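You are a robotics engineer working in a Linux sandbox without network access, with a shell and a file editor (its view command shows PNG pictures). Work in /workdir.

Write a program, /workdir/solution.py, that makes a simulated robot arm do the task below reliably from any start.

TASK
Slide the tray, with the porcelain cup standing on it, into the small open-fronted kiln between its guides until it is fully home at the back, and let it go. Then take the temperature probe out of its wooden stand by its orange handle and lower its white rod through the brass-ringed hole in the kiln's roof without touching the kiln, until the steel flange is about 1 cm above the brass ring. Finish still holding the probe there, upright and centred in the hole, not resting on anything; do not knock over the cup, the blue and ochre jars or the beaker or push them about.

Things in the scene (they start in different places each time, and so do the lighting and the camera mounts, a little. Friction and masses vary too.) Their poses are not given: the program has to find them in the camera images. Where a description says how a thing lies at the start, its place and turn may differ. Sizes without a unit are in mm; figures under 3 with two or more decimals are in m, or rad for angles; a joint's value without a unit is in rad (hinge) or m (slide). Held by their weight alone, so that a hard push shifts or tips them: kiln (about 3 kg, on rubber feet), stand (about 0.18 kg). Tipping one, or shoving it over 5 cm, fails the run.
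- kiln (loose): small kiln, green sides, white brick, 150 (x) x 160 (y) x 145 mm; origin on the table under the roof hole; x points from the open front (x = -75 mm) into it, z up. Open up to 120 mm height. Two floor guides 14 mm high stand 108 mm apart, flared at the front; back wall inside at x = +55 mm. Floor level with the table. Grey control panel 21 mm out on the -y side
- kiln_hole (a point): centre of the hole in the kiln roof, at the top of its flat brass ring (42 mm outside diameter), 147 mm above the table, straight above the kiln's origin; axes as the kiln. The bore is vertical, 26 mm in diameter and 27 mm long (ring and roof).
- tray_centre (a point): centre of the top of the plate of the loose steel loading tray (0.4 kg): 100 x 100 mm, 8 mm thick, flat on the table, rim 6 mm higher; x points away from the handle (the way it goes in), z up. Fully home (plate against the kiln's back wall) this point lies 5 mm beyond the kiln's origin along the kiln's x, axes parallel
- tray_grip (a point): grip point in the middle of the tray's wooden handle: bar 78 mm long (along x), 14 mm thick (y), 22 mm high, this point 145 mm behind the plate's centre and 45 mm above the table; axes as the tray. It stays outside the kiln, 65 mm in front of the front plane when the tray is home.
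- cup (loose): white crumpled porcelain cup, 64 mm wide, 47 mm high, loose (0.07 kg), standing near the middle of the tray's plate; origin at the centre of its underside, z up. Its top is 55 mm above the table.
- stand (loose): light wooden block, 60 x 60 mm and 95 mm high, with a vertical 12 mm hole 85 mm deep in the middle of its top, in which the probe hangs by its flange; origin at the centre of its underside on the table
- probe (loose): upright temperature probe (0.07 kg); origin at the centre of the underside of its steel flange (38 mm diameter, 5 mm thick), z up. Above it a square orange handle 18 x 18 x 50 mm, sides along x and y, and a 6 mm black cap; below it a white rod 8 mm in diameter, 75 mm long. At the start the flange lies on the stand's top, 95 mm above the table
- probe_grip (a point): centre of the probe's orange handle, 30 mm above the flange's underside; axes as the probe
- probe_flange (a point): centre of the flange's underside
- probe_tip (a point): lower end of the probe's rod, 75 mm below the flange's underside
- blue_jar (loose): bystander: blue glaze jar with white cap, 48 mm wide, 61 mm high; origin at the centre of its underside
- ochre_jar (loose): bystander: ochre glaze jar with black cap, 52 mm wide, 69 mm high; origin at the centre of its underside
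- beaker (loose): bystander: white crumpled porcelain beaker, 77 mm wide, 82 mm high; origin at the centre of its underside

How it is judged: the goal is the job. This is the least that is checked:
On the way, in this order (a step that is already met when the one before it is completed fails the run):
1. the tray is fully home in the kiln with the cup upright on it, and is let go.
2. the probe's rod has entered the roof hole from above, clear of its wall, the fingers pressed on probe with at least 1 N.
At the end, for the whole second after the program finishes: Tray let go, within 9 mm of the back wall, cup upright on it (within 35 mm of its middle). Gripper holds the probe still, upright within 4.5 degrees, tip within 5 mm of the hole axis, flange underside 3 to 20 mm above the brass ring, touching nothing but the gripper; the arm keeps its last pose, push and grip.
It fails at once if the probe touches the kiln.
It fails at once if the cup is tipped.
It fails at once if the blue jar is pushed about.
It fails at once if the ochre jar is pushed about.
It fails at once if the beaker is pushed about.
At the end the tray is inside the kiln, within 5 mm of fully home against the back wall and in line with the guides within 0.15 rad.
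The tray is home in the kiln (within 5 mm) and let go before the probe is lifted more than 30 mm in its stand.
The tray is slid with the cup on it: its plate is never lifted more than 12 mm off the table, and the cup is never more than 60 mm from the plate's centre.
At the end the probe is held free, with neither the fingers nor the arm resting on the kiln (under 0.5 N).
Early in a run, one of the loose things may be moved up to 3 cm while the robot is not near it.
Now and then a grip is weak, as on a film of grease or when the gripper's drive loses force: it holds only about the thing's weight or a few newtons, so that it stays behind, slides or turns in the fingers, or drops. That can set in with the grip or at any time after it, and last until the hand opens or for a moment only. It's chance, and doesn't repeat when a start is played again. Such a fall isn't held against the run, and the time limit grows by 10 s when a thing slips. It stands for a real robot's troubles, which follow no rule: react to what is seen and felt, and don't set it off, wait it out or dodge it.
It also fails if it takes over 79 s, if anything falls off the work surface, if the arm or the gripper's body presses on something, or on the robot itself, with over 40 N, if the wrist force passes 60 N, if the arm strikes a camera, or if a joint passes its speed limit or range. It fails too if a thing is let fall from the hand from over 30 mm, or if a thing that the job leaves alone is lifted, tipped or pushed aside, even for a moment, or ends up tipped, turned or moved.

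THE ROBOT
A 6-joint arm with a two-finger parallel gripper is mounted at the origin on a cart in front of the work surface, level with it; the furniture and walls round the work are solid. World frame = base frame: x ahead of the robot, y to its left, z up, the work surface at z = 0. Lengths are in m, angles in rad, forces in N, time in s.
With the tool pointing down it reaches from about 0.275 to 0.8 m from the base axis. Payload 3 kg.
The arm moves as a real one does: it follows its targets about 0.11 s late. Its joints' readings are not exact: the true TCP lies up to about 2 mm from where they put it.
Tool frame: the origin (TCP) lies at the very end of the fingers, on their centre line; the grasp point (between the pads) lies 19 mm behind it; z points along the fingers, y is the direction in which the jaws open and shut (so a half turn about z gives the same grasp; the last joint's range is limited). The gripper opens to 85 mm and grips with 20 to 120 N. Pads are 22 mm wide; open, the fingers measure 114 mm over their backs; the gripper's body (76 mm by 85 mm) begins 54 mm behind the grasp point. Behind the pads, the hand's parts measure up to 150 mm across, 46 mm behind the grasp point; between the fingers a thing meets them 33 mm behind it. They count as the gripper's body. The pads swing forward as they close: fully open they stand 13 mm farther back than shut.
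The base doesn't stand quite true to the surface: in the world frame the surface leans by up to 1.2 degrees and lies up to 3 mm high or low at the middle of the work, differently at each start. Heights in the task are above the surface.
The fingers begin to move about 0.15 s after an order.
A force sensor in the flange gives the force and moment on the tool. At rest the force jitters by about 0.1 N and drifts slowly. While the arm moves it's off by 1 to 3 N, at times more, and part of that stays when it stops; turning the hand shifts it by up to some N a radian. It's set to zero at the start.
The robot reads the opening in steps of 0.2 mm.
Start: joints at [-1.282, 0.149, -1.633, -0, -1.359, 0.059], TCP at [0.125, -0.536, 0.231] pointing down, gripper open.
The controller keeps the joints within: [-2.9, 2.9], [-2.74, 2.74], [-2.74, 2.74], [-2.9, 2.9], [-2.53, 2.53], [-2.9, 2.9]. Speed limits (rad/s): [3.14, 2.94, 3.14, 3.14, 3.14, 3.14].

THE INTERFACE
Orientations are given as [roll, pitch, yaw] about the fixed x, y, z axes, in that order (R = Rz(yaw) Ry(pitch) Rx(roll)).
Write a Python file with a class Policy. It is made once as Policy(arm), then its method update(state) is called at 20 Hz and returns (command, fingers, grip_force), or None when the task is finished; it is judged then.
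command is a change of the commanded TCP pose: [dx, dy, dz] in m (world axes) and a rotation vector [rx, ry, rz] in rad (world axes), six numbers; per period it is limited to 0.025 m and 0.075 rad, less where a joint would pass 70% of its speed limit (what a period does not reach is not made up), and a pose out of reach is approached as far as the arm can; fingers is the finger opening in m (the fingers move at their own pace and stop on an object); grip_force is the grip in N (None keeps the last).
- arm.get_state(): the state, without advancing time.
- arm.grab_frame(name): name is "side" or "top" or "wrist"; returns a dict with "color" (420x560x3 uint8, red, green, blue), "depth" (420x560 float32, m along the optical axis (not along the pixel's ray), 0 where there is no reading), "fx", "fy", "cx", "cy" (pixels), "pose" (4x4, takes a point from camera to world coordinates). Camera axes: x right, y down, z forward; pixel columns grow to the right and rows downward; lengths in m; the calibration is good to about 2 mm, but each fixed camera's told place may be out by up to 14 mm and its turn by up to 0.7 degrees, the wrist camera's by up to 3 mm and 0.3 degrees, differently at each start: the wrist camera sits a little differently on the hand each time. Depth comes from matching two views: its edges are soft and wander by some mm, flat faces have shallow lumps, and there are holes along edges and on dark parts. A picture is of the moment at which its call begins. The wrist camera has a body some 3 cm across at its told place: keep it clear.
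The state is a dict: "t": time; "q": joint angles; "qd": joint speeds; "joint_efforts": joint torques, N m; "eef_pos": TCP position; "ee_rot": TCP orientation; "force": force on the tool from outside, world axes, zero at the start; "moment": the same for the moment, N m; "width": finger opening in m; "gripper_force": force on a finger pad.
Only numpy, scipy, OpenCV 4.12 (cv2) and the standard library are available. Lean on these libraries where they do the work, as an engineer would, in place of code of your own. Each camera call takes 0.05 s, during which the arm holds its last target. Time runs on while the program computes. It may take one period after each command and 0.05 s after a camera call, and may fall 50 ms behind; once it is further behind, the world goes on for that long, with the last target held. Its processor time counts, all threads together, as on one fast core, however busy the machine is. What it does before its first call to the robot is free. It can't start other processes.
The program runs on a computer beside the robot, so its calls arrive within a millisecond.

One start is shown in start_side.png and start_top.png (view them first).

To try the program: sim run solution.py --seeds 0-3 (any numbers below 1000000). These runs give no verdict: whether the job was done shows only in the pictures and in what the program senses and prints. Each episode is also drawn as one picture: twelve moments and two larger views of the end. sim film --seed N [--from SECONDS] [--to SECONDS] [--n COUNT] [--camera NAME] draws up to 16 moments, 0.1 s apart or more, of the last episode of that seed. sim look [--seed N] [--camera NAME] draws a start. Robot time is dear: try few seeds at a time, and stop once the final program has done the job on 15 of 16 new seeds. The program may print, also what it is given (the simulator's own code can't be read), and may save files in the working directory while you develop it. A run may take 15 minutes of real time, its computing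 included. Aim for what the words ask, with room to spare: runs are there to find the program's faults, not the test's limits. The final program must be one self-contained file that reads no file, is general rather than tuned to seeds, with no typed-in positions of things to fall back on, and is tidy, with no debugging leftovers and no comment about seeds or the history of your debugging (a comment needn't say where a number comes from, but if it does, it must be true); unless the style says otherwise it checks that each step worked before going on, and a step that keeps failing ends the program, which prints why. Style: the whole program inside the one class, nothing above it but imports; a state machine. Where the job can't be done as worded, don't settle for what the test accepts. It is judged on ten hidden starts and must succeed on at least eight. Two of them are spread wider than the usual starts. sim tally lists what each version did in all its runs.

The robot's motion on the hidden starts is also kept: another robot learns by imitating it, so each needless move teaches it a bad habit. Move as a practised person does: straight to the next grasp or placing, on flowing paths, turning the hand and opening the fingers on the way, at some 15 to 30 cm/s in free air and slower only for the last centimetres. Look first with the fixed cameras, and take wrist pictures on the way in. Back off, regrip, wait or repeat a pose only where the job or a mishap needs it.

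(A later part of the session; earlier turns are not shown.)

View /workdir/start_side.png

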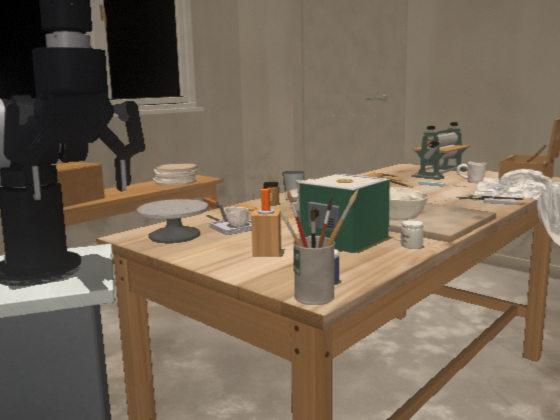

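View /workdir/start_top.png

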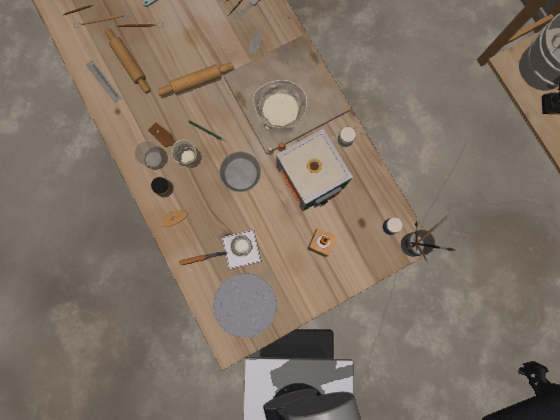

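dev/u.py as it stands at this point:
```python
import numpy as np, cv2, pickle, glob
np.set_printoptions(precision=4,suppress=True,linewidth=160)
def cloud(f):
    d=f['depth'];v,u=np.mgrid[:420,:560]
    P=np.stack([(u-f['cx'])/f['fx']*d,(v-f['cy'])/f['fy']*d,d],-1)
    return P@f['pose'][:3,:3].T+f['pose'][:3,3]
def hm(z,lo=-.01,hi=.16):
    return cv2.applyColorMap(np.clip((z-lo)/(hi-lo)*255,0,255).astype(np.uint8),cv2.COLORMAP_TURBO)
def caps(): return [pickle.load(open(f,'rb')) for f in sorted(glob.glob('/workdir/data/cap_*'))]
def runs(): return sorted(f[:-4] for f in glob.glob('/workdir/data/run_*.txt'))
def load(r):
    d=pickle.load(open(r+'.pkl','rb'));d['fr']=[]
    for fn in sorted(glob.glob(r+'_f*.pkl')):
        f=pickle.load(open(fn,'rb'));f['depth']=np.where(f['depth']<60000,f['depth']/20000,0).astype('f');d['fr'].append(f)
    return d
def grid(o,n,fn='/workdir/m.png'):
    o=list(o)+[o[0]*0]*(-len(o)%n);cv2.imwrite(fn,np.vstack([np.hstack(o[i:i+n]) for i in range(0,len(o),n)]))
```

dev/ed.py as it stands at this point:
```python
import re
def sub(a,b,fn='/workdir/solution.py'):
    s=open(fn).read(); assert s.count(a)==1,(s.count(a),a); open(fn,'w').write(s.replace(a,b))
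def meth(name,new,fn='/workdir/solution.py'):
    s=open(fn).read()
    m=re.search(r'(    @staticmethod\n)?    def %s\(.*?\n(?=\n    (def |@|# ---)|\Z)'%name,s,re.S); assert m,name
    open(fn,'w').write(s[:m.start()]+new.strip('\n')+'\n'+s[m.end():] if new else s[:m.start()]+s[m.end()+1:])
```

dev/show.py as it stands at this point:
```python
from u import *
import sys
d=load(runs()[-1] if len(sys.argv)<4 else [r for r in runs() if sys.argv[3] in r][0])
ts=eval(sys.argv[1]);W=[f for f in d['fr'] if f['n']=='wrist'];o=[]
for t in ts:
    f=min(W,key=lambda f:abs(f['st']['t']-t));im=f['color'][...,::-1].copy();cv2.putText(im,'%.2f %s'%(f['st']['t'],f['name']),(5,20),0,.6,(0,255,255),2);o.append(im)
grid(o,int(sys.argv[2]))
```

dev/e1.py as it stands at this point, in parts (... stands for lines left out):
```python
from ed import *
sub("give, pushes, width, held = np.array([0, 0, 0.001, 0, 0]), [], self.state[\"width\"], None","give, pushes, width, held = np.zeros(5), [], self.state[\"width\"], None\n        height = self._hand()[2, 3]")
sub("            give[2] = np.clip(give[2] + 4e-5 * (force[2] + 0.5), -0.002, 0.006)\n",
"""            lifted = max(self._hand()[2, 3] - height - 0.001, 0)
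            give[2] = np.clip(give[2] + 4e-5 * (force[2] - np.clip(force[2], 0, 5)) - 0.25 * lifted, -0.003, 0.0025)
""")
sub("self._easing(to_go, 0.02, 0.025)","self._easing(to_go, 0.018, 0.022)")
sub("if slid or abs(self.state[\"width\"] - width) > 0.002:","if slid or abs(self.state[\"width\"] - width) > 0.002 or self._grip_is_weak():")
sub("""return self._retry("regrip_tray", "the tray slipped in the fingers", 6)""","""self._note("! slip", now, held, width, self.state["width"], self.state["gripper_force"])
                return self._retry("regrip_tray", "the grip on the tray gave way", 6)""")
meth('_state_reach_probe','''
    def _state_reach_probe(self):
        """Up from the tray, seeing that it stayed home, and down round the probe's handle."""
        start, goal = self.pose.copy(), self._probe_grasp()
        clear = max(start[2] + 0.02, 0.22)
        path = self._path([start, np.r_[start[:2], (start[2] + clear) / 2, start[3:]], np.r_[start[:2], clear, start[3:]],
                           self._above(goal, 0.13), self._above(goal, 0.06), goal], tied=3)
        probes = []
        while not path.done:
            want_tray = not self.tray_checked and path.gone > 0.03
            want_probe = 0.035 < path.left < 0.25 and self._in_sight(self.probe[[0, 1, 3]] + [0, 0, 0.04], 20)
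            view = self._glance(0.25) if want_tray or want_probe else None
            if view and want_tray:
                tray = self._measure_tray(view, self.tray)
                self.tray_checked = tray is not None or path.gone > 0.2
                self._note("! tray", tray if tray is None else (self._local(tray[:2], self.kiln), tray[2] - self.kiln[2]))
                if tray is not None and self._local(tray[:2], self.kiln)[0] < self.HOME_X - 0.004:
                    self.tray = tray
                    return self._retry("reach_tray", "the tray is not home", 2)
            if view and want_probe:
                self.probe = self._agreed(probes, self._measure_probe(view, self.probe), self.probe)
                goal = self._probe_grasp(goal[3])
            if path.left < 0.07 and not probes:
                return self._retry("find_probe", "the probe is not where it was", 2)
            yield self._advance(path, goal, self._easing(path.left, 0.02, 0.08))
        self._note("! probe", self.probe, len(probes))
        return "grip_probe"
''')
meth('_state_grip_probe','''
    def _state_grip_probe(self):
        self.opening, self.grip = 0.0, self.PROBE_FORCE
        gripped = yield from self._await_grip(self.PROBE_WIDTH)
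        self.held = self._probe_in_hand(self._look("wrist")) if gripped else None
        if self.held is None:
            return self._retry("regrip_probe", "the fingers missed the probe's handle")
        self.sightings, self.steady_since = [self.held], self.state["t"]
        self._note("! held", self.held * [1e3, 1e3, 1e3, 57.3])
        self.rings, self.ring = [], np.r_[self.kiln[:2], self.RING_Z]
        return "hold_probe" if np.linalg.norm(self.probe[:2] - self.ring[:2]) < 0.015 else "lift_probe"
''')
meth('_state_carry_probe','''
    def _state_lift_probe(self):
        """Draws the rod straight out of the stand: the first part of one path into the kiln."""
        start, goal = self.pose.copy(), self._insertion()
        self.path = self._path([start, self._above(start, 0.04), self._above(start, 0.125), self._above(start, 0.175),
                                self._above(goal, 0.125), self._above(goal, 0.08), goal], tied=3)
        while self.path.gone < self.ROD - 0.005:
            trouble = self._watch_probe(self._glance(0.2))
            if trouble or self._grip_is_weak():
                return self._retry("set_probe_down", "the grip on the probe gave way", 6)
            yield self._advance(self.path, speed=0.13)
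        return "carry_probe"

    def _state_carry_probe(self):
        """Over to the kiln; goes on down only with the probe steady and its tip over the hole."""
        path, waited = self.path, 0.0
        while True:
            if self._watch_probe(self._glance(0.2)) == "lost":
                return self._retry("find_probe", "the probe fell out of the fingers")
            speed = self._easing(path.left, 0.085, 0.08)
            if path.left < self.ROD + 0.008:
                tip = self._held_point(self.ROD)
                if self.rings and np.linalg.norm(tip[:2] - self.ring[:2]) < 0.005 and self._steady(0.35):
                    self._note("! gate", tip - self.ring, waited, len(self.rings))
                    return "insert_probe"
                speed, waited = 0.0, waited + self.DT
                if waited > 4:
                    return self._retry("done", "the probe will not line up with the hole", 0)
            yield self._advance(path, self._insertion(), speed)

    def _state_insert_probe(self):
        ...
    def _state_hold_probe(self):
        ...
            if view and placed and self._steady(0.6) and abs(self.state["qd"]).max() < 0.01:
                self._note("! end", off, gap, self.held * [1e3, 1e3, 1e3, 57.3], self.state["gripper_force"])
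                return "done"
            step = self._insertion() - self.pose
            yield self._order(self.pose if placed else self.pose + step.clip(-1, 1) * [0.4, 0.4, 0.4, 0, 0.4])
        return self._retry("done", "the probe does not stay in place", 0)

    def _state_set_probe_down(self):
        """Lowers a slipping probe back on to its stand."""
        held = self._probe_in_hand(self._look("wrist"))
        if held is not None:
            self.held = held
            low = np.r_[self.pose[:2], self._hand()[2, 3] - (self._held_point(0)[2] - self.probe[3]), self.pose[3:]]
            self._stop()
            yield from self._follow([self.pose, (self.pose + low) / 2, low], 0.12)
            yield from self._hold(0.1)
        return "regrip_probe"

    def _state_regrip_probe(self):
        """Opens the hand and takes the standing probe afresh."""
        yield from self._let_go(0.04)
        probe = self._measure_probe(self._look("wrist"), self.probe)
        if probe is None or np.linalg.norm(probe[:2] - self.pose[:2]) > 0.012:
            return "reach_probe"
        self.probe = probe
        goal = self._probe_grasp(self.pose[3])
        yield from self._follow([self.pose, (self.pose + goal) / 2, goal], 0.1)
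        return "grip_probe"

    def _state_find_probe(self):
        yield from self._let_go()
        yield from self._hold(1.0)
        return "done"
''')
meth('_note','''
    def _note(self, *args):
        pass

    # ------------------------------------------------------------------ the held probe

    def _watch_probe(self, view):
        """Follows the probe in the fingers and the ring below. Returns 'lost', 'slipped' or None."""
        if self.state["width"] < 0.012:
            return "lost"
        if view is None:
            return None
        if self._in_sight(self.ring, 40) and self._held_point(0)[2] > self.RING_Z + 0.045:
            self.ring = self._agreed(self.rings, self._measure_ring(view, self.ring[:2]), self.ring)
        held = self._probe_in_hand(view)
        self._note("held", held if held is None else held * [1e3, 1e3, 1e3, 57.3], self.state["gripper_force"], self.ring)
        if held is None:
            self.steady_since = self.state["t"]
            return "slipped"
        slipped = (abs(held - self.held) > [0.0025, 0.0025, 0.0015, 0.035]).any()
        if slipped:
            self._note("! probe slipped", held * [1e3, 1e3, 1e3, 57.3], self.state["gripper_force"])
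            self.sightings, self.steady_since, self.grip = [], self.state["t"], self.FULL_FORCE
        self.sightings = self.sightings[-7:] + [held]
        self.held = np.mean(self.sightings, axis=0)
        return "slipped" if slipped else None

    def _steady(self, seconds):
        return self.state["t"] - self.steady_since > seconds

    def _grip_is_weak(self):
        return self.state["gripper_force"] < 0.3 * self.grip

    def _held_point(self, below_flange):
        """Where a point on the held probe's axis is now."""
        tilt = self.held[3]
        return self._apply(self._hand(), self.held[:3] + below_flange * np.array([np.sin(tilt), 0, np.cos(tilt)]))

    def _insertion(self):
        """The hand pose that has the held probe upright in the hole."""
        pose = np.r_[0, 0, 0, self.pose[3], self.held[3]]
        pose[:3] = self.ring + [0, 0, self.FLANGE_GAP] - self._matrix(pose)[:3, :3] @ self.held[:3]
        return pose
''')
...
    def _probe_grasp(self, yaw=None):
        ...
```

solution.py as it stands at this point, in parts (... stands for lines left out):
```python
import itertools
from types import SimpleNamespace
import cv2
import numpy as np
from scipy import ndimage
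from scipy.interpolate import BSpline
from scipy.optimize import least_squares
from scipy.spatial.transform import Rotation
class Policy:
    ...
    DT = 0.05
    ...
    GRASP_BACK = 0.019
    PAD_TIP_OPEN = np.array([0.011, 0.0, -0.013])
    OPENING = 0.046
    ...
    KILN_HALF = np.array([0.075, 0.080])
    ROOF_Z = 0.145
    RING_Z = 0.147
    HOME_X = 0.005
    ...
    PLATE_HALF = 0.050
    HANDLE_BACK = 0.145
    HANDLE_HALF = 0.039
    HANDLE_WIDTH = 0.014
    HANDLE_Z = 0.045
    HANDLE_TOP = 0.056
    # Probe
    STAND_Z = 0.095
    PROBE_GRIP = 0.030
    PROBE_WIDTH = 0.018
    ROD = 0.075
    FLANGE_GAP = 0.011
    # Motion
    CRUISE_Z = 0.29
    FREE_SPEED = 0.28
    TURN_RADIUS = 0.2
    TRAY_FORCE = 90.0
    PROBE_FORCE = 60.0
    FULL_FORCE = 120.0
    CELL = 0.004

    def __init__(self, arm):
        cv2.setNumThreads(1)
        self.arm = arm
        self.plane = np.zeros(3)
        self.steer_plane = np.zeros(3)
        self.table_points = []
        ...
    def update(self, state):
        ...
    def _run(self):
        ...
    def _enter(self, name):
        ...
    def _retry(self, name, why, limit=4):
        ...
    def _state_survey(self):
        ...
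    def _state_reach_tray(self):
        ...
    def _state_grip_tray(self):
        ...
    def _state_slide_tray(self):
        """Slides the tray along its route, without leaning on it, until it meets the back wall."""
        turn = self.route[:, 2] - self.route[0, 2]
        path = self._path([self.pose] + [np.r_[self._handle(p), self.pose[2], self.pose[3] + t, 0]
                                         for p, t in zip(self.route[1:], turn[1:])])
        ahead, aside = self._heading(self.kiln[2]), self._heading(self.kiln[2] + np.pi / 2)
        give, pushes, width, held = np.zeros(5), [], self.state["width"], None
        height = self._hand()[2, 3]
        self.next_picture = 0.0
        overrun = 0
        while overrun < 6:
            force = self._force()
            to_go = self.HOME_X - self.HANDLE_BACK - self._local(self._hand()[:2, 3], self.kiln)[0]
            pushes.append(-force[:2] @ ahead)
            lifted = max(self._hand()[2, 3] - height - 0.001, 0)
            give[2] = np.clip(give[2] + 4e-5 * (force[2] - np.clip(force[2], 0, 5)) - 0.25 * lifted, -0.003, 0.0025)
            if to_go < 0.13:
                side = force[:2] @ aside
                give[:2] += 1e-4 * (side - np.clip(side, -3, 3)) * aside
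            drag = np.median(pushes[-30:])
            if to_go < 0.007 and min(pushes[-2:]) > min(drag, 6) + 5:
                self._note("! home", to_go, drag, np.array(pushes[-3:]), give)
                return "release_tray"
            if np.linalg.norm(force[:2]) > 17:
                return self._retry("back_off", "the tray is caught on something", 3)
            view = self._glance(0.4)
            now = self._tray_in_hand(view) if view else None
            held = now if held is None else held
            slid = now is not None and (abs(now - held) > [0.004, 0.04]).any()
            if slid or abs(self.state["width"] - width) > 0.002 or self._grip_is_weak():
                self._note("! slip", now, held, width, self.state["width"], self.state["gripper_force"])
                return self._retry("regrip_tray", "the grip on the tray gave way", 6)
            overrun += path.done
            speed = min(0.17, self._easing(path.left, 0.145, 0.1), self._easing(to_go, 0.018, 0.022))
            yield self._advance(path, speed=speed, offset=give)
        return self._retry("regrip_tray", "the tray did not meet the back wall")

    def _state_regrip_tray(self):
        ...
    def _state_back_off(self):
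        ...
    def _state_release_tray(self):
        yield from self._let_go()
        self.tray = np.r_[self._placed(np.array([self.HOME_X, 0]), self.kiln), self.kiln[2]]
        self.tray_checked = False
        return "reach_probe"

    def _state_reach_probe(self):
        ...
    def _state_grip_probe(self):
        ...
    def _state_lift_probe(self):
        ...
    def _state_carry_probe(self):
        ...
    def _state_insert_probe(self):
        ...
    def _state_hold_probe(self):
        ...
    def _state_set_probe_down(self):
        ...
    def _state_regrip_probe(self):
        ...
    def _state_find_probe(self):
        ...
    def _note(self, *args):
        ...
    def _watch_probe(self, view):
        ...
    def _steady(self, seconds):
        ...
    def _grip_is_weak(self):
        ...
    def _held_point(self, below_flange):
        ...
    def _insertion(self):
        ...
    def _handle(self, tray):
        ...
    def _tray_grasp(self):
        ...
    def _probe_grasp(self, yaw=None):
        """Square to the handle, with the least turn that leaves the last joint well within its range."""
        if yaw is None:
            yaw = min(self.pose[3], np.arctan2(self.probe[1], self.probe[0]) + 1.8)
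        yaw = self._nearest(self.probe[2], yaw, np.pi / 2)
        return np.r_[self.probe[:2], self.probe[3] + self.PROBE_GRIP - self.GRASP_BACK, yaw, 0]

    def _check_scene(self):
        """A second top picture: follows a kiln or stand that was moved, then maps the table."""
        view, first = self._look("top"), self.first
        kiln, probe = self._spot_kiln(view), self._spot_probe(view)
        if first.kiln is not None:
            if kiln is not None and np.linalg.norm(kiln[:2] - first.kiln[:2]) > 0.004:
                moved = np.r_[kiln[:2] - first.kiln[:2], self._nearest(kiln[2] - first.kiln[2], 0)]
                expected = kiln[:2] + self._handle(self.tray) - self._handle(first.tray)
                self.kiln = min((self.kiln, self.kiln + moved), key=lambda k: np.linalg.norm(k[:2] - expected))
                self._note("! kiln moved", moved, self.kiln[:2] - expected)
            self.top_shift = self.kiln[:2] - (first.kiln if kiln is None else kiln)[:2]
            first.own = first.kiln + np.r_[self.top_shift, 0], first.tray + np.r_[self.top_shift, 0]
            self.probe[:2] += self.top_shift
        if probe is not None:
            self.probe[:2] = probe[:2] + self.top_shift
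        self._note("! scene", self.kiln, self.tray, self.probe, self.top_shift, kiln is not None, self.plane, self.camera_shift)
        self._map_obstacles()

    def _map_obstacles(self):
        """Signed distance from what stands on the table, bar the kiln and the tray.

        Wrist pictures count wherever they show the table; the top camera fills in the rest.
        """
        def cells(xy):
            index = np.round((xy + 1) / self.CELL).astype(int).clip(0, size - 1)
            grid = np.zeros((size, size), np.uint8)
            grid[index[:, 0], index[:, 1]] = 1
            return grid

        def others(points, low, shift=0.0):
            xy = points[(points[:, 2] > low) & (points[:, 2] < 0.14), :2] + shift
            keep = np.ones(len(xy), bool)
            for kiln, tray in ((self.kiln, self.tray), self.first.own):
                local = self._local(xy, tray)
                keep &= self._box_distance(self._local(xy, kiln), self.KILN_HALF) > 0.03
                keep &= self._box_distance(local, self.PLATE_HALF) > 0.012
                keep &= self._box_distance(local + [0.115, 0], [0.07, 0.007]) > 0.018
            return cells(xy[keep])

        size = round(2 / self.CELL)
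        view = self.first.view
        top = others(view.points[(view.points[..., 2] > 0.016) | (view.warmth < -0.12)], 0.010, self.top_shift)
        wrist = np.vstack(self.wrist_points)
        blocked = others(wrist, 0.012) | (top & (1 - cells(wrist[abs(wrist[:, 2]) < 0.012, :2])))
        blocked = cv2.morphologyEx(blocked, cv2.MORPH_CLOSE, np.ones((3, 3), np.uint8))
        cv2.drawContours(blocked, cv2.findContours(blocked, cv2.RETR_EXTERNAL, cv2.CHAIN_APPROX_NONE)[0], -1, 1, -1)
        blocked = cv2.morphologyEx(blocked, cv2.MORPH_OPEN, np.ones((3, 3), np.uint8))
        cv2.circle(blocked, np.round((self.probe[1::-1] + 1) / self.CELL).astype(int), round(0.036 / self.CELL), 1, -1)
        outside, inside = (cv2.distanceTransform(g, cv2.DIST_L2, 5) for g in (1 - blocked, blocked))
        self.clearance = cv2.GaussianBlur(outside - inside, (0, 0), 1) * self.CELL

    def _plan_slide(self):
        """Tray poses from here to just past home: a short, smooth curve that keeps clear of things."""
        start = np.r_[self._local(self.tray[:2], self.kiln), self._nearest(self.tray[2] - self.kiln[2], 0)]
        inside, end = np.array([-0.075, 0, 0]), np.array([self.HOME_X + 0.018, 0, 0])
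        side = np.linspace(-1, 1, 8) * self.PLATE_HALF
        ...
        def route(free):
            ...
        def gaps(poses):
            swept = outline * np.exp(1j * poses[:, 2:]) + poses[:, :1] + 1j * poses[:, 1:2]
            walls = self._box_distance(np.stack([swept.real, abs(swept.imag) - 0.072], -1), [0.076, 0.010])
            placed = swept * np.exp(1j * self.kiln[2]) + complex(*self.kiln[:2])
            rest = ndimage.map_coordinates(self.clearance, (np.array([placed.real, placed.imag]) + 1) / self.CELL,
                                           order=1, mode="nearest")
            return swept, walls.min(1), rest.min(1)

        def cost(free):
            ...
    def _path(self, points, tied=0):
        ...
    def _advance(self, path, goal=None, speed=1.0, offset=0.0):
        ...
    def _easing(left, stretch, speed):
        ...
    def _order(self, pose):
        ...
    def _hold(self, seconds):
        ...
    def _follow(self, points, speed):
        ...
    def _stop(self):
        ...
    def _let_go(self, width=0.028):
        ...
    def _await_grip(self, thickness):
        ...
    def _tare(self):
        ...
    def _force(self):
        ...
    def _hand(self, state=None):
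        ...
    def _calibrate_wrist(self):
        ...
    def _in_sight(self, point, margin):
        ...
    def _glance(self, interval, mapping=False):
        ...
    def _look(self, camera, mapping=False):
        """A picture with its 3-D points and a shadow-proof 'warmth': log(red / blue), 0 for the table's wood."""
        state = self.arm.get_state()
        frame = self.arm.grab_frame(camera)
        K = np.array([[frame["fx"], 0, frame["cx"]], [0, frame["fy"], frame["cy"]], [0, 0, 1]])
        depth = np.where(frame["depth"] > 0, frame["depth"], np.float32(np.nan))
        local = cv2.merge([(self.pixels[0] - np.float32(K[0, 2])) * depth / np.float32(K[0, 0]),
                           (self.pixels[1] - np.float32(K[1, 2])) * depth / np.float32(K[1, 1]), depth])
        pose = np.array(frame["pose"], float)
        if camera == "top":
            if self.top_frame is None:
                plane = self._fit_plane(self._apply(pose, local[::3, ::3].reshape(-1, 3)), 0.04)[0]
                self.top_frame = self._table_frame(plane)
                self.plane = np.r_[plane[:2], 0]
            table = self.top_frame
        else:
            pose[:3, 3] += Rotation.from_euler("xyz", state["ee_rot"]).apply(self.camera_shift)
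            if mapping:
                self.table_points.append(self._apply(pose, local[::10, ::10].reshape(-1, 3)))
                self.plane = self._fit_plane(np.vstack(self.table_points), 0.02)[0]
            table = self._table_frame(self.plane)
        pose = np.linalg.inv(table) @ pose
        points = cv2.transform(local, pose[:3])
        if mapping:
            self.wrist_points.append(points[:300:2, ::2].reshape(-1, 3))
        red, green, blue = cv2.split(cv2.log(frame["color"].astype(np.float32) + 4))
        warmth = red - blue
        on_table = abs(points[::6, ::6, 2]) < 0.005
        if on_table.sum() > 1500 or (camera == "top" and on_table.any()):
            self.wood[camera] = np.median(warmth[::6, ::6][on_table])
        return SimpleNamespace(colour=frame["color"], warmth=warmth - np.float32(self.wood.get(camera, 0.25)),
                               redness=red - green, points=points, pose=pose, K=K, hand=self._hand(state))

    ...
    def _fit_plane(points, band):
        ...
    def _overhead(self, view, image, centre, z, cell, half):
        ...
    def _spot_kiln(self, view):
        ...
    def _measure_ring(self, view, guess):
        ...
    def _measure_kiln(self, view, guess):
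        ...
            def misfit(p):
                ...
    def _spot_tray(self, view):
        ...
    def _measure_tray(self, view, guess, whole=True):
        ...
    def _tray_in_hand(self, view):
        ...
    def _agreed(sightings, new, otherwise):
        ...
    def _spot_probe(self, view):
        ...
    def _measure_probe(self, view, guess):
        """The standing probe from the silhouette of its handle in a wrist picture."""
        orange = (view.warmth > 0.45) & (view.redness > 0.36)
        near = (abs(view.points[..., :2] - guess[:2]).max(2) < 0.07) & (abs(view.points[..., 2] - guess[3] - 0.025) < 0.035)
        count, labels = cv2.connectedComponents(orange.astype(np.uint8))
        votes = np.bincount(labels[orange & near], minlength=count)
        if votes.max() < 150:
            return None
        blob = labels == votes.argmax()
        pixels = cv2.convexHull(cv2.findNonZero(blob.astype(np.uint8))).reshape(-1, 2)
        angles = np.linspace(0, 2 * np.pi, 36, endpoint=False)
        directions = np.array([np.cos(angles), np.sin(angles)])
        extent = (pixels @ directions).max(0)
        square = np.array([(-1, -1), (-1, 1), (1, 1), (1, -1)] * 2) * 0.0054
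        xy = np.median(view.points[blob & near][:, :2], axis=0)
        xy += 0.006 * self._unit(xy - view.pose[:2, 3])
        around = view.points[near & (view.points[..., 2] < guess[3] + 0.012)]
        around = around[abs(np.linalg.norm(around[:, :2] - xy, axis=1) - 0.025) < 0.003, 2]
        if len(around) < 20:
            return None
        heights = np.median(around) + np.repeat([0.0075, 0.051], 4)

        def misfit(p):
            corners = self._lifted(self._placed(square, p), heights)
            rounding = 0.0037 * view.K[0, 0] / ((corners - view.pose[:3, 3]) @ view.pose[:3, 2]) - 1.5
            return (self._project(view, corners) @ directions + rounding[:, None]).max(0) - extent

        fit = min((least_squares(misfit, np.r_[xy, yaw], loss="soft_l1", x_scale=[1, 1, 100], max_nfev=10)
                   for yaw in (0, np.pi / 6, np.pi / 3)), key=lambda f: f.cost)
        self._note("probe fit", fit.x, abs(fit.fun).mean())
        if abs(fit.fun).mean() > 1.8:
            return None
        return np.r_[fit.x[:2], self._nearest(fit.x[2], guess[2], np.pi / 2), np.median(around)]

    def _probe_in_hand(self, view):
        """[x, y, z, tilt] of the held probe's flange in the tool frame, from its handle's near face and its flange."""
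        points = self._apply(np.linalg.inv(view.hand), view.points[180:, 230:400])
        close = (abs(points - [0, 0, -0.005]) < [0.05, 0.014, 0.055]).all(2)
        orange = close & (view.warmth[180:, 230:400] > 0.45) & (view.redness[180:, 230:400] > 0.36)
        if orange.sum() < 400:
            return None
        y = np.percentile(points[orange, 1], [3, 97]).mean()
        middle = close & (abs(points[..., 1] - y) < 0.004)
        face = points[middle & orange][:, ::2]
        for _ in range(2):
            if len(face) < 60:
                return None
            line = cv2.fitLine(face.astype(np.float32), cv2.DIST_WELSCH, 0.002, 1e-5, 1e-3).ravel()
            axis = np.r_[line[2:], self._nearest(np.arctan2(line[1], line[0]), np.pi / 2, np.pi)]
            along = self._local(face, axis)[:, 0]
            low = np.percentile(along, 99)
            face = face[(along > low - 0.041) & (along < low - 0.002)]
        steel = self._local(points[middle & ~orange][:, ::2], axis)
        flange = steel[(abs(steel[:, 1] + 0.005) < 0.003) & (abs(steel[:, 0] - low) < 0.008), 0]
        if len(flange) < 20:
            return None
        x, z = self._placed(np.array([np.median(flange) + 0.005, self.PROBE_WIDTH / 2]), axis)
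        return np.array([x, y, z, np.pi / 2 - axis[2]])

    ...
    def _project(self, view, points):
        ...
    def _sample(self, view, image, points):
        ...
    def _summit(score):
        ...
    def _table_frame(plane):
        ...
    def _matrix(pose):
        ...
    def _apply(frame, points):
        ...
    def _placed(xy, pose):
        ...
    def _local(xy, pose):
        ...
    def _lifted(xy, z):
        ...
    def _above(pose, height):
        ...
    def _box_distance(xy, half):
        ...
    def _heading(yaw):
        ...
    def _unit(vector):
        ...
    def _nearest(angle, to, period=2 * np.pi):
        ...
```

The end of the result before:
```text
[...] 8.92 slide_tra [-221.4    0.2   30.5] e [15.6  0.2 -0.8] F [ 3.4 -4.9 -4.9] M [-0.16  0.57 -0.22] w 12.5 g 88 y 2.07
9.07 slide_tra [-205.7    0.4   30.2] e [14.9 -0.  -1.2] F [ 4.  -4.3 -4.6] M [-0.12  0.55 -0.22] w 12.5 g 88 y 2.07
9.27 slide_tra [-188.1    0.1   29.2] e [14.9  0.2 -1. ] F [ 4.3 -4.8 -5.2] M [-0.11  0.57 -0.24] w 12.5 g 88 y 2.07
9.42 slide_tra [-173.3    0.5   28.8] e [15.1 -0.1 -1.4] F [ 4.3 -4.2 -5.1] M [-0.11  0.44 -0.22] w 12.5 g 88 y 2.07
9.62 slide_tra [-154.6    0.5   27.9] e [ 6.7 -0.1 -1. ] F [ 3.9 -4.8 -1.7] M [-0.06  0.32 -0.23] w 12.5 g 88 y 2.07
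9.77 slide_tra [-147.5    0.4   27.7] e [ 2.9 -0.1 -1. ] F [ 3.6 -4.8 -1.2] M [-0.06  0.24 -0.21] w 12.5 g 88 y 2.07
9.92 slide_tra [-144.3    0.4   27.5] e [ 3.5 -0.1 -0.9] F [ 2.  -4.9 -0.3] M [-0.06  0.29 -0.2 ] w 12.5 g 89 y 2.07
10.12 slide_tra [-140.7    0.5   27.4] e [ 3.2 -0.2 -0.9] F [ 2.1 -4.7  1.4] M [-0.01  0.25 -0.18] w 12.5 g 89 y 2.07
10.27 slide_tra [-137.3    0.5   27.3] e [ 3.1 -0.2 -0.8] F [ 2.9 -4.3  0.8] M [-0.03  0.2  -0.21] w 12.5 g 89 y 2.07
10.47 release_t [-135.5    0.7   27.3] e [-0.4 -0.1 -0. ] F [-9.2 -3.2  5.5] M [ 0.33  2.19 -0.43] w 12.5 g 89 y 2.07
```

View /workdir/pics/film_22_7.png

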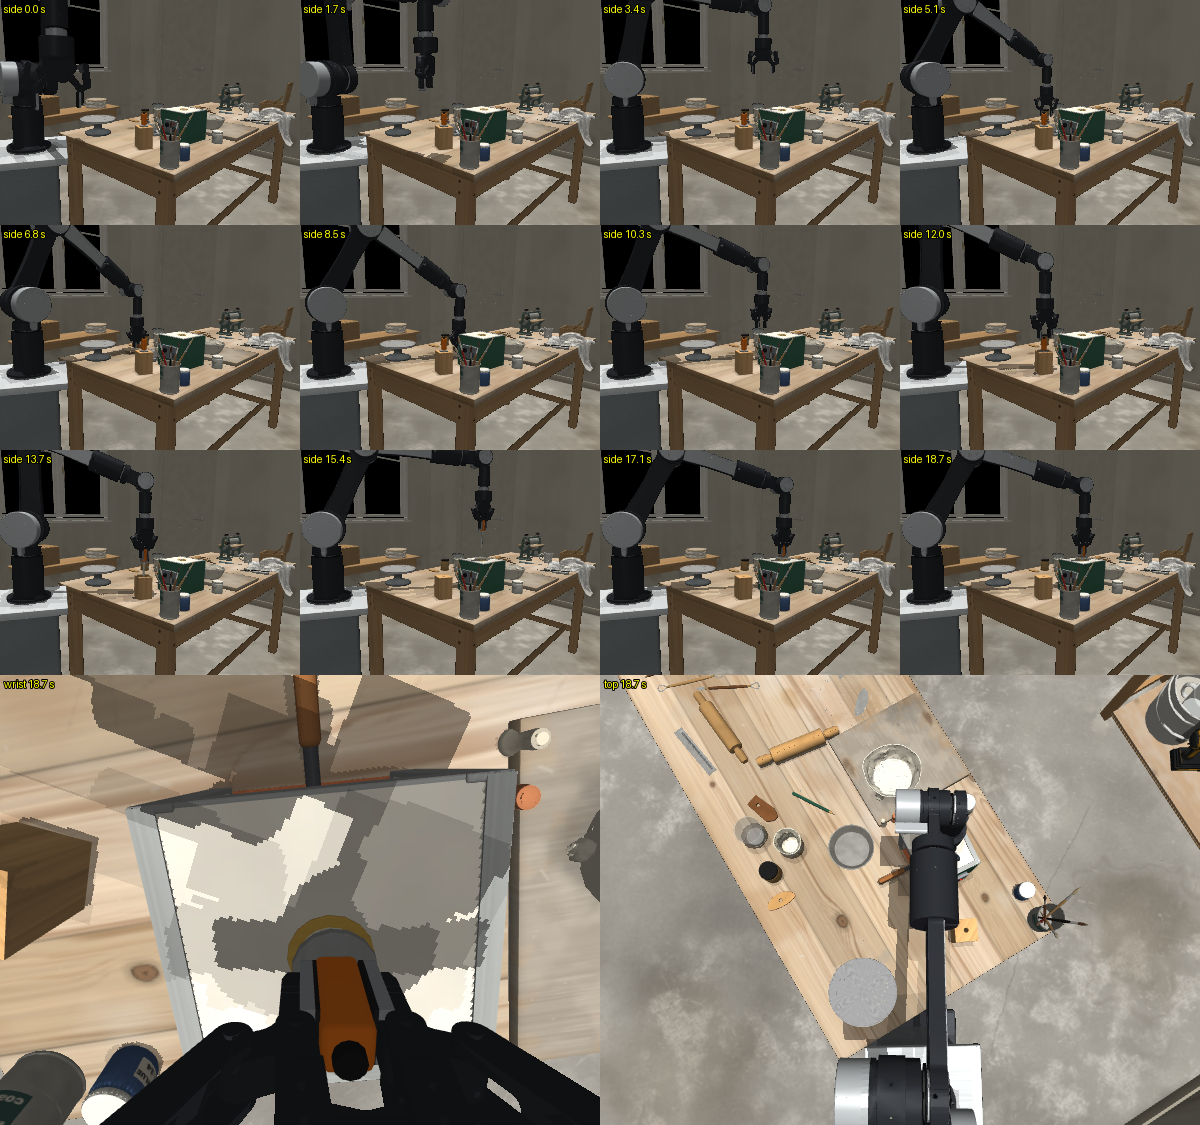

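```bash
cd /workdir/dev; python3 - <<'E'
from u import *
L=[l[0] for r in runs() for l in pickle.load(open(r+'.pkl','rb'))['log'][::5]]
q=np.array([s['q'] for s in L]);p=np.array([s['eef_pos'] for s in L]);rot=np.array([s['ee_rot'] for s in L])
rr=p[:,0]*np.cos(q[:,0])+p[:,1]*np.sin(q[:,0]);lat=-p[:,0]*np.sin(q[:,0])+p[:,1]*np.cos(q[:,0]);print(lat.mean(),lat.std())
a=q[:,1];b=q[:,1]-q[:,2];c=b-q[:,4];print(c.mean(),c.std())
A=np.c_[np.sin(a),np.cos(a),np.sin(b),np.cos(b),np.sin(c),np.ones(len(a))]
for y in (rr,p[:,2]):
    w=np.linalg.lstsq(A,y,rcond=None)[0];print(w,abs(A@w-y).mean())
E
```

```text
-0.030581661573164196 0.003150182590905809
3.1460712755526044 0.014055334996878669
[ 0.3767  0.0002  0.5051  0.0002  0.3128 -0.0009] 0.0001040209434604928
[-0.0007  0.3761 -0.0022  0.5055 -0.0205 -0.0325] 0.0003152091308594342
```

```bash
cd /workdir/dev; cat > e1.py <<'E'
from ed import *
sub("if to_go < 0.007 and","if to_go < 0.004 and")
sub("self.HOME_X - 0.004","self.HOME_X - 0.003")
sub("self._easing(to_go, 0.018, 0.022)","self._easing(to_go, 0.015, 0.022)")
sub("FLANGE_GAP = 0.011","FLANGE_GAP = 0.010")
sub("        self.tray_checked = False\n","        self.tray_checked, self.stand = False, self.probe\n        self.rings, self.ring = [], np.r_[self.kiln[:2], self.RING_Z]\n")
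meth('_state_grip_probe','''
    def _state_grip_probe(self):
        if not (yield from self._take_probe()):
            return self._retry("regrip_probe", "the fingers missed the probe's handle")
        self.final_yaw = self.pose[3]
        return "hold_probe" if np.linalg.norm(self.probe[:2] - self.ring[:2]) < 0.015 else "lift_probe"
''')
sub('''    def _watch_probe(self, view):''','''    def _take_probe(self):
        """Closes the fingers; tells whether the probe is felt and seen between them."""
        self.opening, self.grip = 0.0, self.PROBE_FORCE
        gripped = yield from self._await_grip(self.PROBE_WIDTH)
        self.held = self._probe_in_hand(self._look("wrist")) if gripped else None
        self.sightings, self.steady_since = [self.held], self.state["t"]
        self.next_picture = self.state["t"] + 0.3
        self._note("! held", self.held if self.held is None else self.held * [1e3, 1e3, 1e3, 57.3])
        return self.held is not None

    def _watch_probe(self, view):''')
sub('''        if self.state["width"] < 0.012:
            return "lost"
        if view is None:
            return None
        if self._in_sight(self.ring, 40) and self._held_point(0)[2] > self.RING_Z + 0.045:
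''','''        if self.state["width"] < self.PROBE_WIDTH - 0.005:
            return "lost"
        if self._grip_is_weak():
            self.grip = self.FULL_FORCE
        if view is None:
            return None
        if abs(self.pose[4]) < 0.3 and self._in_sight(self.ring, 40) and self._held_point(0)[2] > self.RING_Z + 0.045:
''')
sub("pose = np.r_[0, 0, 0, self.pose[3], self.held[3]]","pose = np.r_[0, 0, 0, self.final_yaw, self.held[3]]")
sub("if self.rings and np.linalg.norm(tip[:2] - self.ring[:2]) < 0.005 and self._steady(0.35):","if np.linalg.norm(tip[:2] - self.ring[:2]) < 0.005 and self._steady(0.35):")
meth('_state_set_probe_down','''
    def _state_set_probe_down(self):
        """Lowers a slipping probe back on to its stand."""
        self._stop()
        yield from self._hold(0.1)
        if self._watch_probe(self._look("wrist")) != "lost":
            low = self._above(self.pose, self._hand()[2, 3] - self.pose[2] + self.probe[3] - self._held_point(0)[2])
            path = self._path([self.pose, (self.pose + low) / 2, low])
            while not path.done and self._force()[2] < 10:
                yield self._advance(path, speed=self._easing(path.left, 0.01, 0.04))
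        return "regrip_probe"
''')
meth('_state_find_probe','''
    def _state_find_probe(self):
        """Looks for a lost probe: hanging in the stand or the roof hole, or lying about."""
        yield from self._let_go()
        middle = (self.stand[:2] + self.kiln[:2]) / 2
        for xy in (self.pose[:2], middle, self.stand[:2], self.kiln[:2]):
            yaw = np.arctan2(xy[1], xy[0]) + np.clip(self.pose[3] - np.arctan2(xy[1], xy[0]), -2, 2)
            up, vantage = np.r_[self.pose[:2], self.CRUISE_Z, self.pose[3:]], np.r_[xy, self.CRUISE_Z, yaw, 0]
            yield from self._follow([self.pose, up, vantage], self.FREE_SPEED)
            yield from self._hold(0.4)
            view = self._look("wrist")
            for seat in (self.stand, np.r_[self.ring[:2], 0, self.ROOF_Z]):
                probe = self._measure_probe(view, seat)
                if probe is not None and np.linalg.norm(probe[:2] - seat[:2]) < 0.03:
                    self.probe = probe
                    return "reach_probe"
            self.lying = self._measure_lying_probe(view)
            if self.lying is not None:
                return "pick_up_probe"
        return self._retry("find_probe", "the probe is nowhere to be seen", 1)

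    def _state_pick_up_probe(self):
        """Takes a lying probe with the hand leaning over its cap end, and turns it upright on the way to the kiln."""
        lean = next((lean for lean in (0.8, 0.6, 0.45) if self._hand_fits(self._lying_grasp(lean))), None)
        if lean is None:
            return self._retry("done", "the probe lies where the hand cannot get at it", 0)
        goal = self._lying_grasp(lean)
        path = self._path([self.pose, np.r_[goal[:2], max(self.CRUISE_Z, goal[2] + 0.14), goal[3:]],
                           self._above(goal, 0.12), self._above(goal, 0.05), goal], tied=4)
        sightings = []
        while not path.done:
            view = self._glance(0.3) if 0.03 < path.left < 0.2 else None
            if view:
                self.lying = self._agreed(sightings, self._measure_lying_probe(view), self.lying)
            yield self._advance(path, self._lying_grasp(lean), self._easing(path.left, 0.025, 0.04))
        if not (yield from self._take_probe()):
            return self._retry("find_probe", "the fingers missed the lying probe", 2)
        self.final_yaw = np.arctan2(self.ring[1], self.ring[0]) + 1.9
        start, goal = self.pose.copy(), self._insertion()
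        self.path = self._path([start, self._above(start, 0.05), np.r_[start[:2], self.CRUISE_Z, start[3:]],
                                np.r_[start[:2], self.CRUISE_Z + 0.03, (start[3:] + goal[3:]) / 2],
                                self._above(goal, 0.14), self._above(goal, 0.09), goal], tied=3)
        return "carry_probe"
''')
sub('''    def _check_scene(self):''','''    def _lying_grasp(self, lean):
        """As deep round the lying handle as the fingertips can go without touching what it lies on."""
        x, y, heading, z, floor = self.lying
        azimuth = np.arctan2(y, x)
        pose = np.r_[x, y, z, azimuth + np.clip(self._nearest(heading - azimuth, 0), -2.65, 2.65), -lean]
        depth = min((z - floor - 0.003 - 0.011 * np.sin(lean)) / np.cos(lean), 0.012)
        pose[:3] += depth * self._matrix(pose)[:3, 2]
        return pose

    def _hand_fits(self, pose):
        """Whether the hand and its camera are above everything that stands on the table."""
        fingers = itertools.product((-0.011, 0.011), (-0.035, 0.035), (-0.005, -0.03))
        body = itertools.product((-0.038, 0, 0.038), (-0.06, -0.02, 0.02, 0.06), np.arange(-0.07, -0.3, -0.03))
        points = self._apply(self._matrix(pose), np.array([*fingers, *body, self.mount[:3, 3] + [0.02, 0, 0]]))
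        in_kiln = self._local(points[:, :2], self.kiln)
        tops = np.max([self.ROOF_Z * (self._box_distance(in_kiln + [0, 0.01], self.KILN_HALF + [0, 0.01]) < 0.005),
                       self.HANDLE_TOP * (self._box_distance(in_kiln + [0.13, 0], [0.055, 0.007]) < 0.02),
                       self.STAND_Z * (np.linalg.norm(points[:, :2] - self.stand[:2], axis=1) < 0.045),
                       self.CLUTTER_Z * (self._room(points[:, 0], points[:, 1]) < 0)], axis=0)
        return (points[:, 2] > tops).all()

    def _room(self, x, y):
        return ndimage.map_coordinates(self.clearance, (np.array([x, y]) + 1) / self.CELL, order=1, mode="nearest")

    def _check_scene(self):''')
sub('''            rest = ndimage.map_coordinates(self.clearance, (np.array([placed.real, placed.imag]) + 1) / self.CELL,
                                           order=1, mode="nearest")
            return swept, walls.min(1), rest.min(1)''','''            return swept, walls.min(1), self._room(placed.real, placed.imag).min(1)''')
sub("    CELL = 0.004\n","    # Obstacle map\n    CELL = 0.004\n    CLUTTER_Z = 0.1\n")
sub('''    def _probe_in_hand(self, view):''','''    def _measure_lying_probe(self, view):
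        """[x, y, heading of the rod, z, height of what it lies on] for the handle of a lying probe."""
        orange = self._orange(view) & (view.points[..., 2] > 0.008) & (view.points[..., 2] < 0.2)
        count, labels, stats, _ = cv2.connectedComponentsWithStats(orange.astype(np.uint8))
        for label in 1 + np.argsort(-stats[1:, cv2.CC_STAT_AREA])[:3]:
            points = view.points[labels == label]
            if len(points) < 200:
                break
            line = cv2.fitLine(points[:, :2].copy(), cv2.DIST_L2, 0, 1e-5, 1e-3).ravel()
            bar = np.r_[line[2:], np.arctan2(line[1], line[0])]
            low, high = np.percentile(self._local(points[:, :2], bar), [1, 99], axis=0)
            if not ([0.036, 0.011] < high - low).all() or not (high - low < [0.058, 0.028]).all():
                continue
            bar[:2] = self._placed((low + high) / 2, bar)
            near = view.points[abs(view.points[..., :2] - bar[:2]).max(2) < 0.05]
            along, across = self._local(near[:, :2], bar).T
            top = np.median(near[(abs(along) < 0.012) & (abs(across) < 0.005), 2])
            ends = [((abs(along - side * 0.028) < 0.007) & (abs(across) < 0.012) & (near[:, 2] > top + 0.004)).sum()
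                    for side in (1, -1)]
            floor = self.ROOF_Z if top > self.ROOF_Z else 0.0
            self._note("! lying", bar, high - low, top, ends)
            if max(ends) > 5:
                return np.r_[bar[:2], self._nearest(bar[2] + np.pi * np.argmax(ends), 0), top - 0.009, floor]
        return None

    @staticmethod
    def _orange(view):
        return (view.warmth > 0.45) & (view.redness > 0.36)

    def _probe_in_hand(self, view):''')
sub("        orange = (view.warmth > 0.45) & (view.redness > 0.36)\n        near","        orange = self._orange(view)\n        near")
sub("orange = close & (view.warmth[180:, 230:400] > 0.45) & (view.redness[180:, 230:400] > 0.36)","orange = close & self._orange(view)[180:, 230:400]")
sub('''        flange = steel[(abs(steel[:, 1] + 0.005) < 0.003) & (abs(steel[:, 0] - low) < 0.008), 0]''','''        flange = steel[(abs(steel[:, 1] + 0.0065) < 0.0045) & (abs(steel[:, 0] - low) < 0.01), 0]''')
sub("np.median(flange) + 0.005","np.percentile(flange, 35) + 0.005")
sub("self._follow([self.pose, up, vantage]","self._follow([self.pose, up, vantage]")
E
python3 e1.py
cat > drop.py <<'E'
_h={}
exec(open('/workdir/dev/h.py').read(),_h)
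class Policy(_h['Policy']):
    fired=None
    def update(s,st):
        r=super().update(st)
        if r is None: return r
        if s.fired is None and s.name=='carry_probe' and s.path.gone>0.215: s.fired=st['t']; print('DROP',st['t'])
        if s.fired is not None and st['t']-s.fired<0.25: return r[0],0.024,r[2]
        return r
E
cd ..; sim run dev/drop.py --seeds 8
```

```text
seed 8: ran (20.75 s, 0.1 s of it while the program computed)
  peaks (forces smoothed over 0.04 s; joint_speed as a share of its limit): {'wrist_N': 12.44, 'joint_speed': 0.22}
  printed:
    DROP 15.4
    15.9 s: the probe fell out of the fingers; trying again.
    Giving up: the probe lies where the hand cannot get at it.
    data/run_16800258738 end 19.25 pick_up_probe
    6.00 ! kiln moved [0.0154 0.0028 0.0015] [0.0002 0.005 ]
    6.00 ! scene [ 0.659  -0.0268  5.3174] [ 0.4623  0.2547 -1.145 ] [ 0.4282 -0.1449  0.      0.095 ] [-0.0003  0.0095] True [-0.0067 -0.0021 -0.001 ] [0.0035 0.0013 0.0036]
    6.10 ! plan [-0.3434 -0.0017 -0.1792] 3 0.0119 0.0411
    9.95 ! home -0.004150195593310951 2.066176554901206 [ 2.0269 10.4588 12.6125] [ 0.  0. -0.  0.  0.]
    10.55 ! tray (array([ 0.0077, -0.0001]), np.float64(-0.0005300250378015292))
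    13.30 ! probe [ 0.4301 -0.1509 -0.0061  0.0947] 3
    13.75 ! held [ 0.4243  0.0616 11.8564 -0.8864]
    19.25 ! lying [ 0.504  -0.2536 -1.3448] [0.0439 0.0177] 0.022687629 [np.int64(19), np.int64(180)]
    lift 0.0 Fz max 5
    min g {'carry_probe': 0, 'lift_probe': 59, 'slide_tray': 88}
seed 8 drawn, picture: /workdir/pics/film_23_8.png
1 run
```

```bash
cd /workdir/dev; python3 show.py "[15.6,19.2]" 2
```

View /workdir/pics/film_23_8.png

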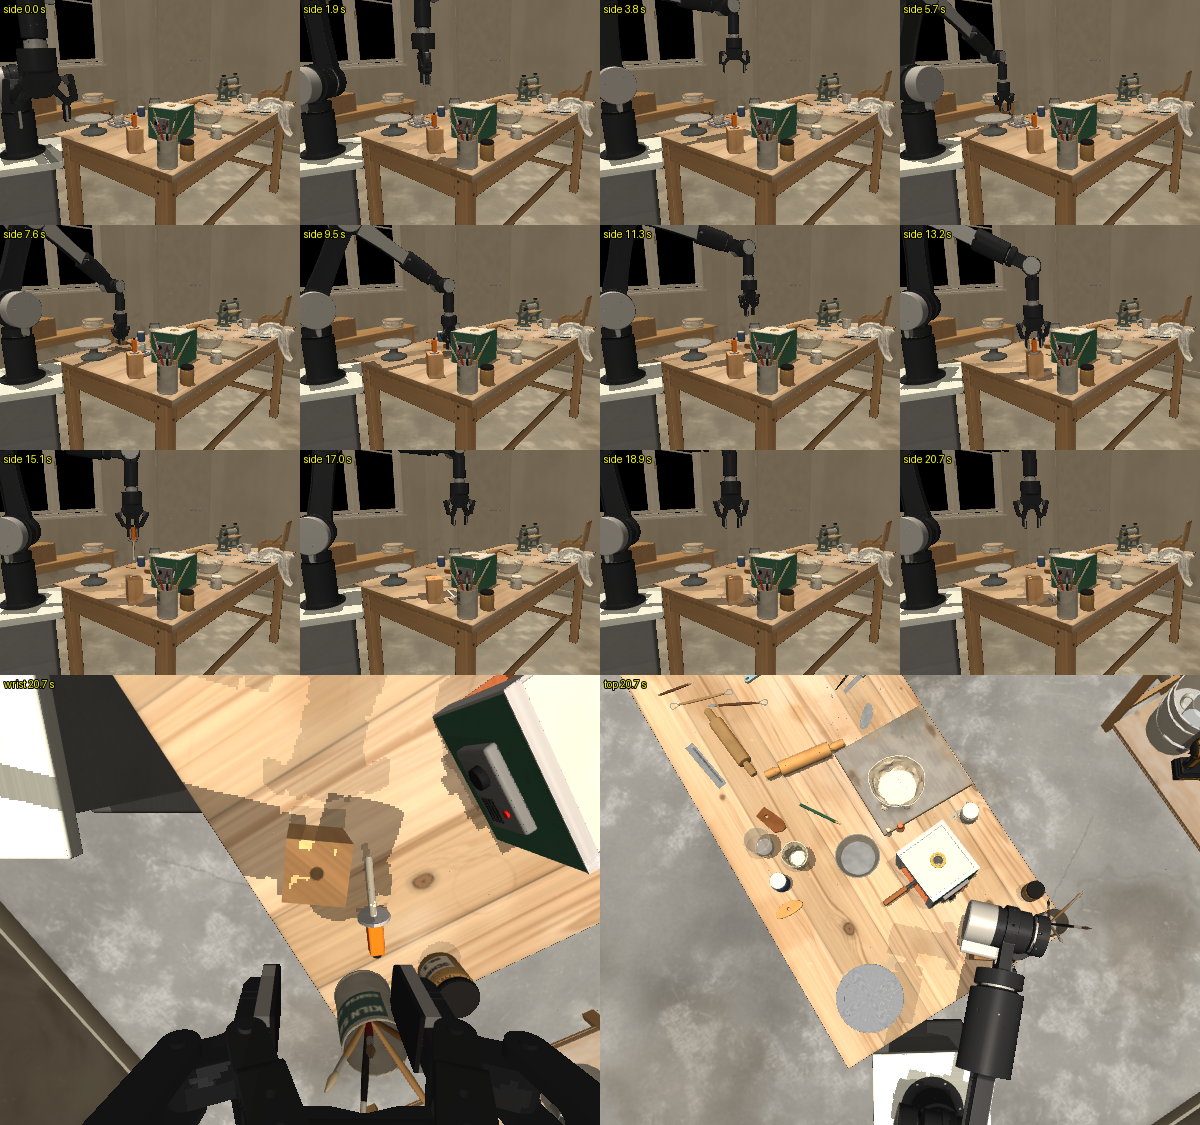

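```bash
cd /workdir/dev; cat > e1.py <<'E'
from ed import *
meth('_map_obstacles','''
    def _map_obstacles(self):
        """Heights of, and signed distance from, what stands on the table, bar the kiln and the tray.

        Wrist pictures count wherever they show the table; the top camera fills in the rest.
        """
        size = round(2 / self.CELL)

        def cells(xy):
            return tuple(np.round((xy + 1) / self.CELL).astype(int).clip(0, size - 1).T)

        def heights(points):
            points = points[(points[:, 2] > 0.011) & (points[:, 2] < 0.25)]
            for kiln, tray in ((self.kiln, self.tray), self.first.own):
                in_kiln, in_tray = self._local(points[:, :2], kiln), self._local(points[:, :2], tray)
                points = points[(self._box_distance(in_kiln, self.KILN_HALF) > 0.03)
                                & (self._box_distance(in_tray, self.PLATE_HALF) > 0.012)
                                & (self._box_distance(in_tray + [0.115, 0], [0.07, 0.007]) > 0.018)]
            grid = np.zeros((size, size), np.float32)
            np.maximum.at(grid, cells(points[:, :2]), points[:, 2].astype(np.float32))
            return grid

        view, wrist = self.first.view, np.vstack(self.wrist_points)
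        top = heights(view.points[(view.points[..., 2] > 0.016) | (view.warmth < -0.12)] + np.r_[self.top_shift, 0])
        top[cells(wrist[abs(wrist[:, 2]) < 0.011, :2])] = 0
        self.heights = np.maximum(top, heights(wrist))
        blocked = cv2.morphologyEx((self.heights > 0).astype(np.uint8), cv2.MORPH_CLOSE, np.ones((3, 3), np.uint8))
        cv2.drawContours(blocked, cv2.findContours(blocked, cv2.RETR_EXTERNAL, cv2.CHAIN_APPROX_NONE)[0], -1, 1, -1)
        blocked = cv2.morphologyEx(blocked, cv2.MORPH_OPEN, np.ones((3, 3), np.uint8))
        cv2.circle(blocked, np.array(cells(self.probe[1::-1])), round(0.036 / self.CELL), 1, -1)
        outside, inside = (cv2.distanceTransform(g, cv2.DIST_L2, 5) for g in (1 - blocked, blocked))
        self.clearance = cv2.GaussianBlur(outside - inside, (0, 0), 1) * self.CELL
''')
meth('_room','''
    def _read_map(self, grid, x, y):
        return ndimage.map_coordinates(grid, (np.array([x, y]) + 1) / self.CELL, order=1, mode="nearest")
''')
sub("self._room(placed.real","self._read_map(self.clearance, placed.real")
sub("self.CLUTTER_Z * (self._room(points[:, 0], points[:, 1]) < 0)]","self._read_map(clutter, points[:, 0], points[:, 1])]")
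sub("        in_kiln = self._local(points[:, :2], self.kiln)\n        tops","        clutter = cv2.dilate(self.heights, np.ones((7, 7), np.uint8))\n        in_kiln = self._local(points[:, :2], self.kiln)\n        tops")
sub("    CLUTTER_Z = 0.1\n","")
sub("points[:300:2, ::2]","points[:270:2, ::2]")
E
python3 e1.py
cat > drop.py <<'E'
_h={}
exec(open('/workdir/dev/h.py').read(),_h)
import numpy as np
class Policy(_h['Policy']):
    n=None
    def update(s,st):
        if s.n is None and s.name=='carry_probe' and s.path.gone>0.17: s.n=0; s.p0=s.pose.copy(); print('DROP',st['t'])
        if s.n is not None and s.n<45:
            s.n+=1; s.state=st
            u=min(s.n/28,1);u=u*u*(3-2*u)
            r=s._order(s.p0+np.array([0.02,0.15,-0.08*u**3,0,0])*u)
            return r[0],(0.024 if 35<s.n<40 else 0.0),r[2]
        return super().update(st)
E
cd ..; sim run dev/drop.py --seeds 9-10
```

```text
seed 9: ran (22.01 s, 0.11 s of it while the program computed)
  peaks (forces smoothed over 0.04 s; joint_speed as a share of its limit): {'wrist_N': 18.29, 'joint_speed': 0.22}
  printed:
    13.9 s: the grip on the probe gave way; trying again.
    DROP 16.6083
    18.9 s: the probe fell out of the fingers; trying again.
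    Giving up: the probe lies where the hand cannot get at it.
    data/run_16971025180 end 20.5083 pick_up_probe
    6.11 ! kiln moved [ 0.019   0.0076 -0.0032] [-0.0005  0.0053]
    6.11 ! scene [ 0.7252 -0.0495  5.3197] [ 0.468   0.1939 -1.1777] [ 0.4638 -0.0352  0.      0.095 ] [-0.0152 -0.0004] True [-0.0146 -0.0059 -0.0012] [ 0.003  -0.001   0.0032]
    6.21 ! plan [-0.3467 -0.0723 -0.2142] 5 0.0114 0.0152
    10.11 ! home -0.0023549157570761925 2.8299516834847633 [ 3.5878 14.4213 14.9973] [0.     0.     0.0025 0.     0.    ]
    10.71 ! tray (array([0.0102, 0.0009]), np.float64(-0.0011222053011330502))
    13.26 ! probe [ 0.4635 -0.0432  0.4735  0.095 ] 1
    13.71 ! held [ 0.2236  0.1196 11.4307 -0.1244]
    15.11 ! held [ 1.0379  0.0114 11.533  -0.2357]
    20.51 ! lying [ 0.5574 -0.0339 -1.3295] [0.0415 0.0168] 0.021687668 [np.int64(5), np.int64(187)]
    lift 0.0 Fz max 13
    min g {'carry_probe': 59, 'lift_probe': 58, 'slide_tray': 88}
seed 10: ran (42.48 s, 0.17 s of it while the program computed)
  peaks (forces smoothed over 0.04 s; joint_speed as a share of its limit): {'wrist_N': 25.91, 'joint_speed': 0.69}
  printed:
    DROP 13.825
    16.1 s: the probe fell out of the fingers; trying again.
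    23.9 s: the fingers missed the lying probe; trying again.
    Giving up: the probe will not line up with the hole.
    data/run_17030208894 end 40.975 carry_probe
    5.38 ! kiln moved [ 0.0069 -0.02    0.0058] [0.0006 0.0046]
    5.38 ! scene [ 0.6592 -0.1379  5.1111] [ 0.4725  0.0417 -1.523 ] [ 0.4217 -0.1073  0.      0.095 ] [ 0.0007 -0.0042] True [-0.0186  0.0079 -0.    ] [0.0046 0.0022 0.0014]
    5.47 ! plan [-0.238  -0.1023 -0.3509] 5 0.0115 0.0528
    8.82 ! home -0.003047337280658202 2.458765879094222 [ 2.6805 13.4735 13.5772] [-0.     -0.      0.0025  0.      0.    ]
    9.43 ! tray (array([0.008 , 0.0014]), np.float64(-0.0017085191044872161))
    11.93 ! probe [ 0.4229 -0.1086  0.7555  0.0946] 3
    12.38 ! held [ 0.2632  0.1616 11.6998 -0.3581]
    17.88 ! lying [0.5392 0.1689 0.8029] [0.0432 0.0167] 0.022241287 [np.int64(0), np.int64(213)]
    21.77 ! lying [0.5381 0.1649 0.8184] [0.0466 0.0169] 0.023075894 [np.int64(546), np.int64(179)]
    22.07 ! lying [0.5381 0.1637 0.8146] [0.0466 0.0169] 0.02338079 [np.int64(474), np.int64(266)]
    22.38 ! lying [0.5383 0.1628 0.8128] [0.0473 0.0175] 0.023317328 [np.int64(863), np.int64(410)]
    23.93 ! held None
    26.43 ! lying [ 0.567   0.1588 -1.4339] [0.0471 0.018 ] 0.021902326 [np.int64(3164), np.int64(0)]
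    28.68 ! lying [ 0.5652  0.1564 -1.4325] [0.0467 0.0174] 0.023388121 [np.int64(152), np.int64(814)]
    28.98 ! lying [ 0.5656  0.1555 -1.4293] [0.0469 0.0176] 0.023614198 [np.int64(231), np.int64(161)]
    29.27 ! lying [ 0.5668  0.1549 -1.4241] [0.0469 0.0177] 0.02362548 [np.int64(473), np.int64(0)]
    30.73 ! held [22.9929  0.4932 11.3445 57.0124]
    lift 0.0 Fz max 14
    min g {'lift_probe': 58, 'carry_probe': 59, 'slide_tray': 88}
seed 9 drawn, picture: /workdir/pics/film_25_9.png
seed 10 drawn, picture: /workdir/pics/film_25_10.png
2 run
```

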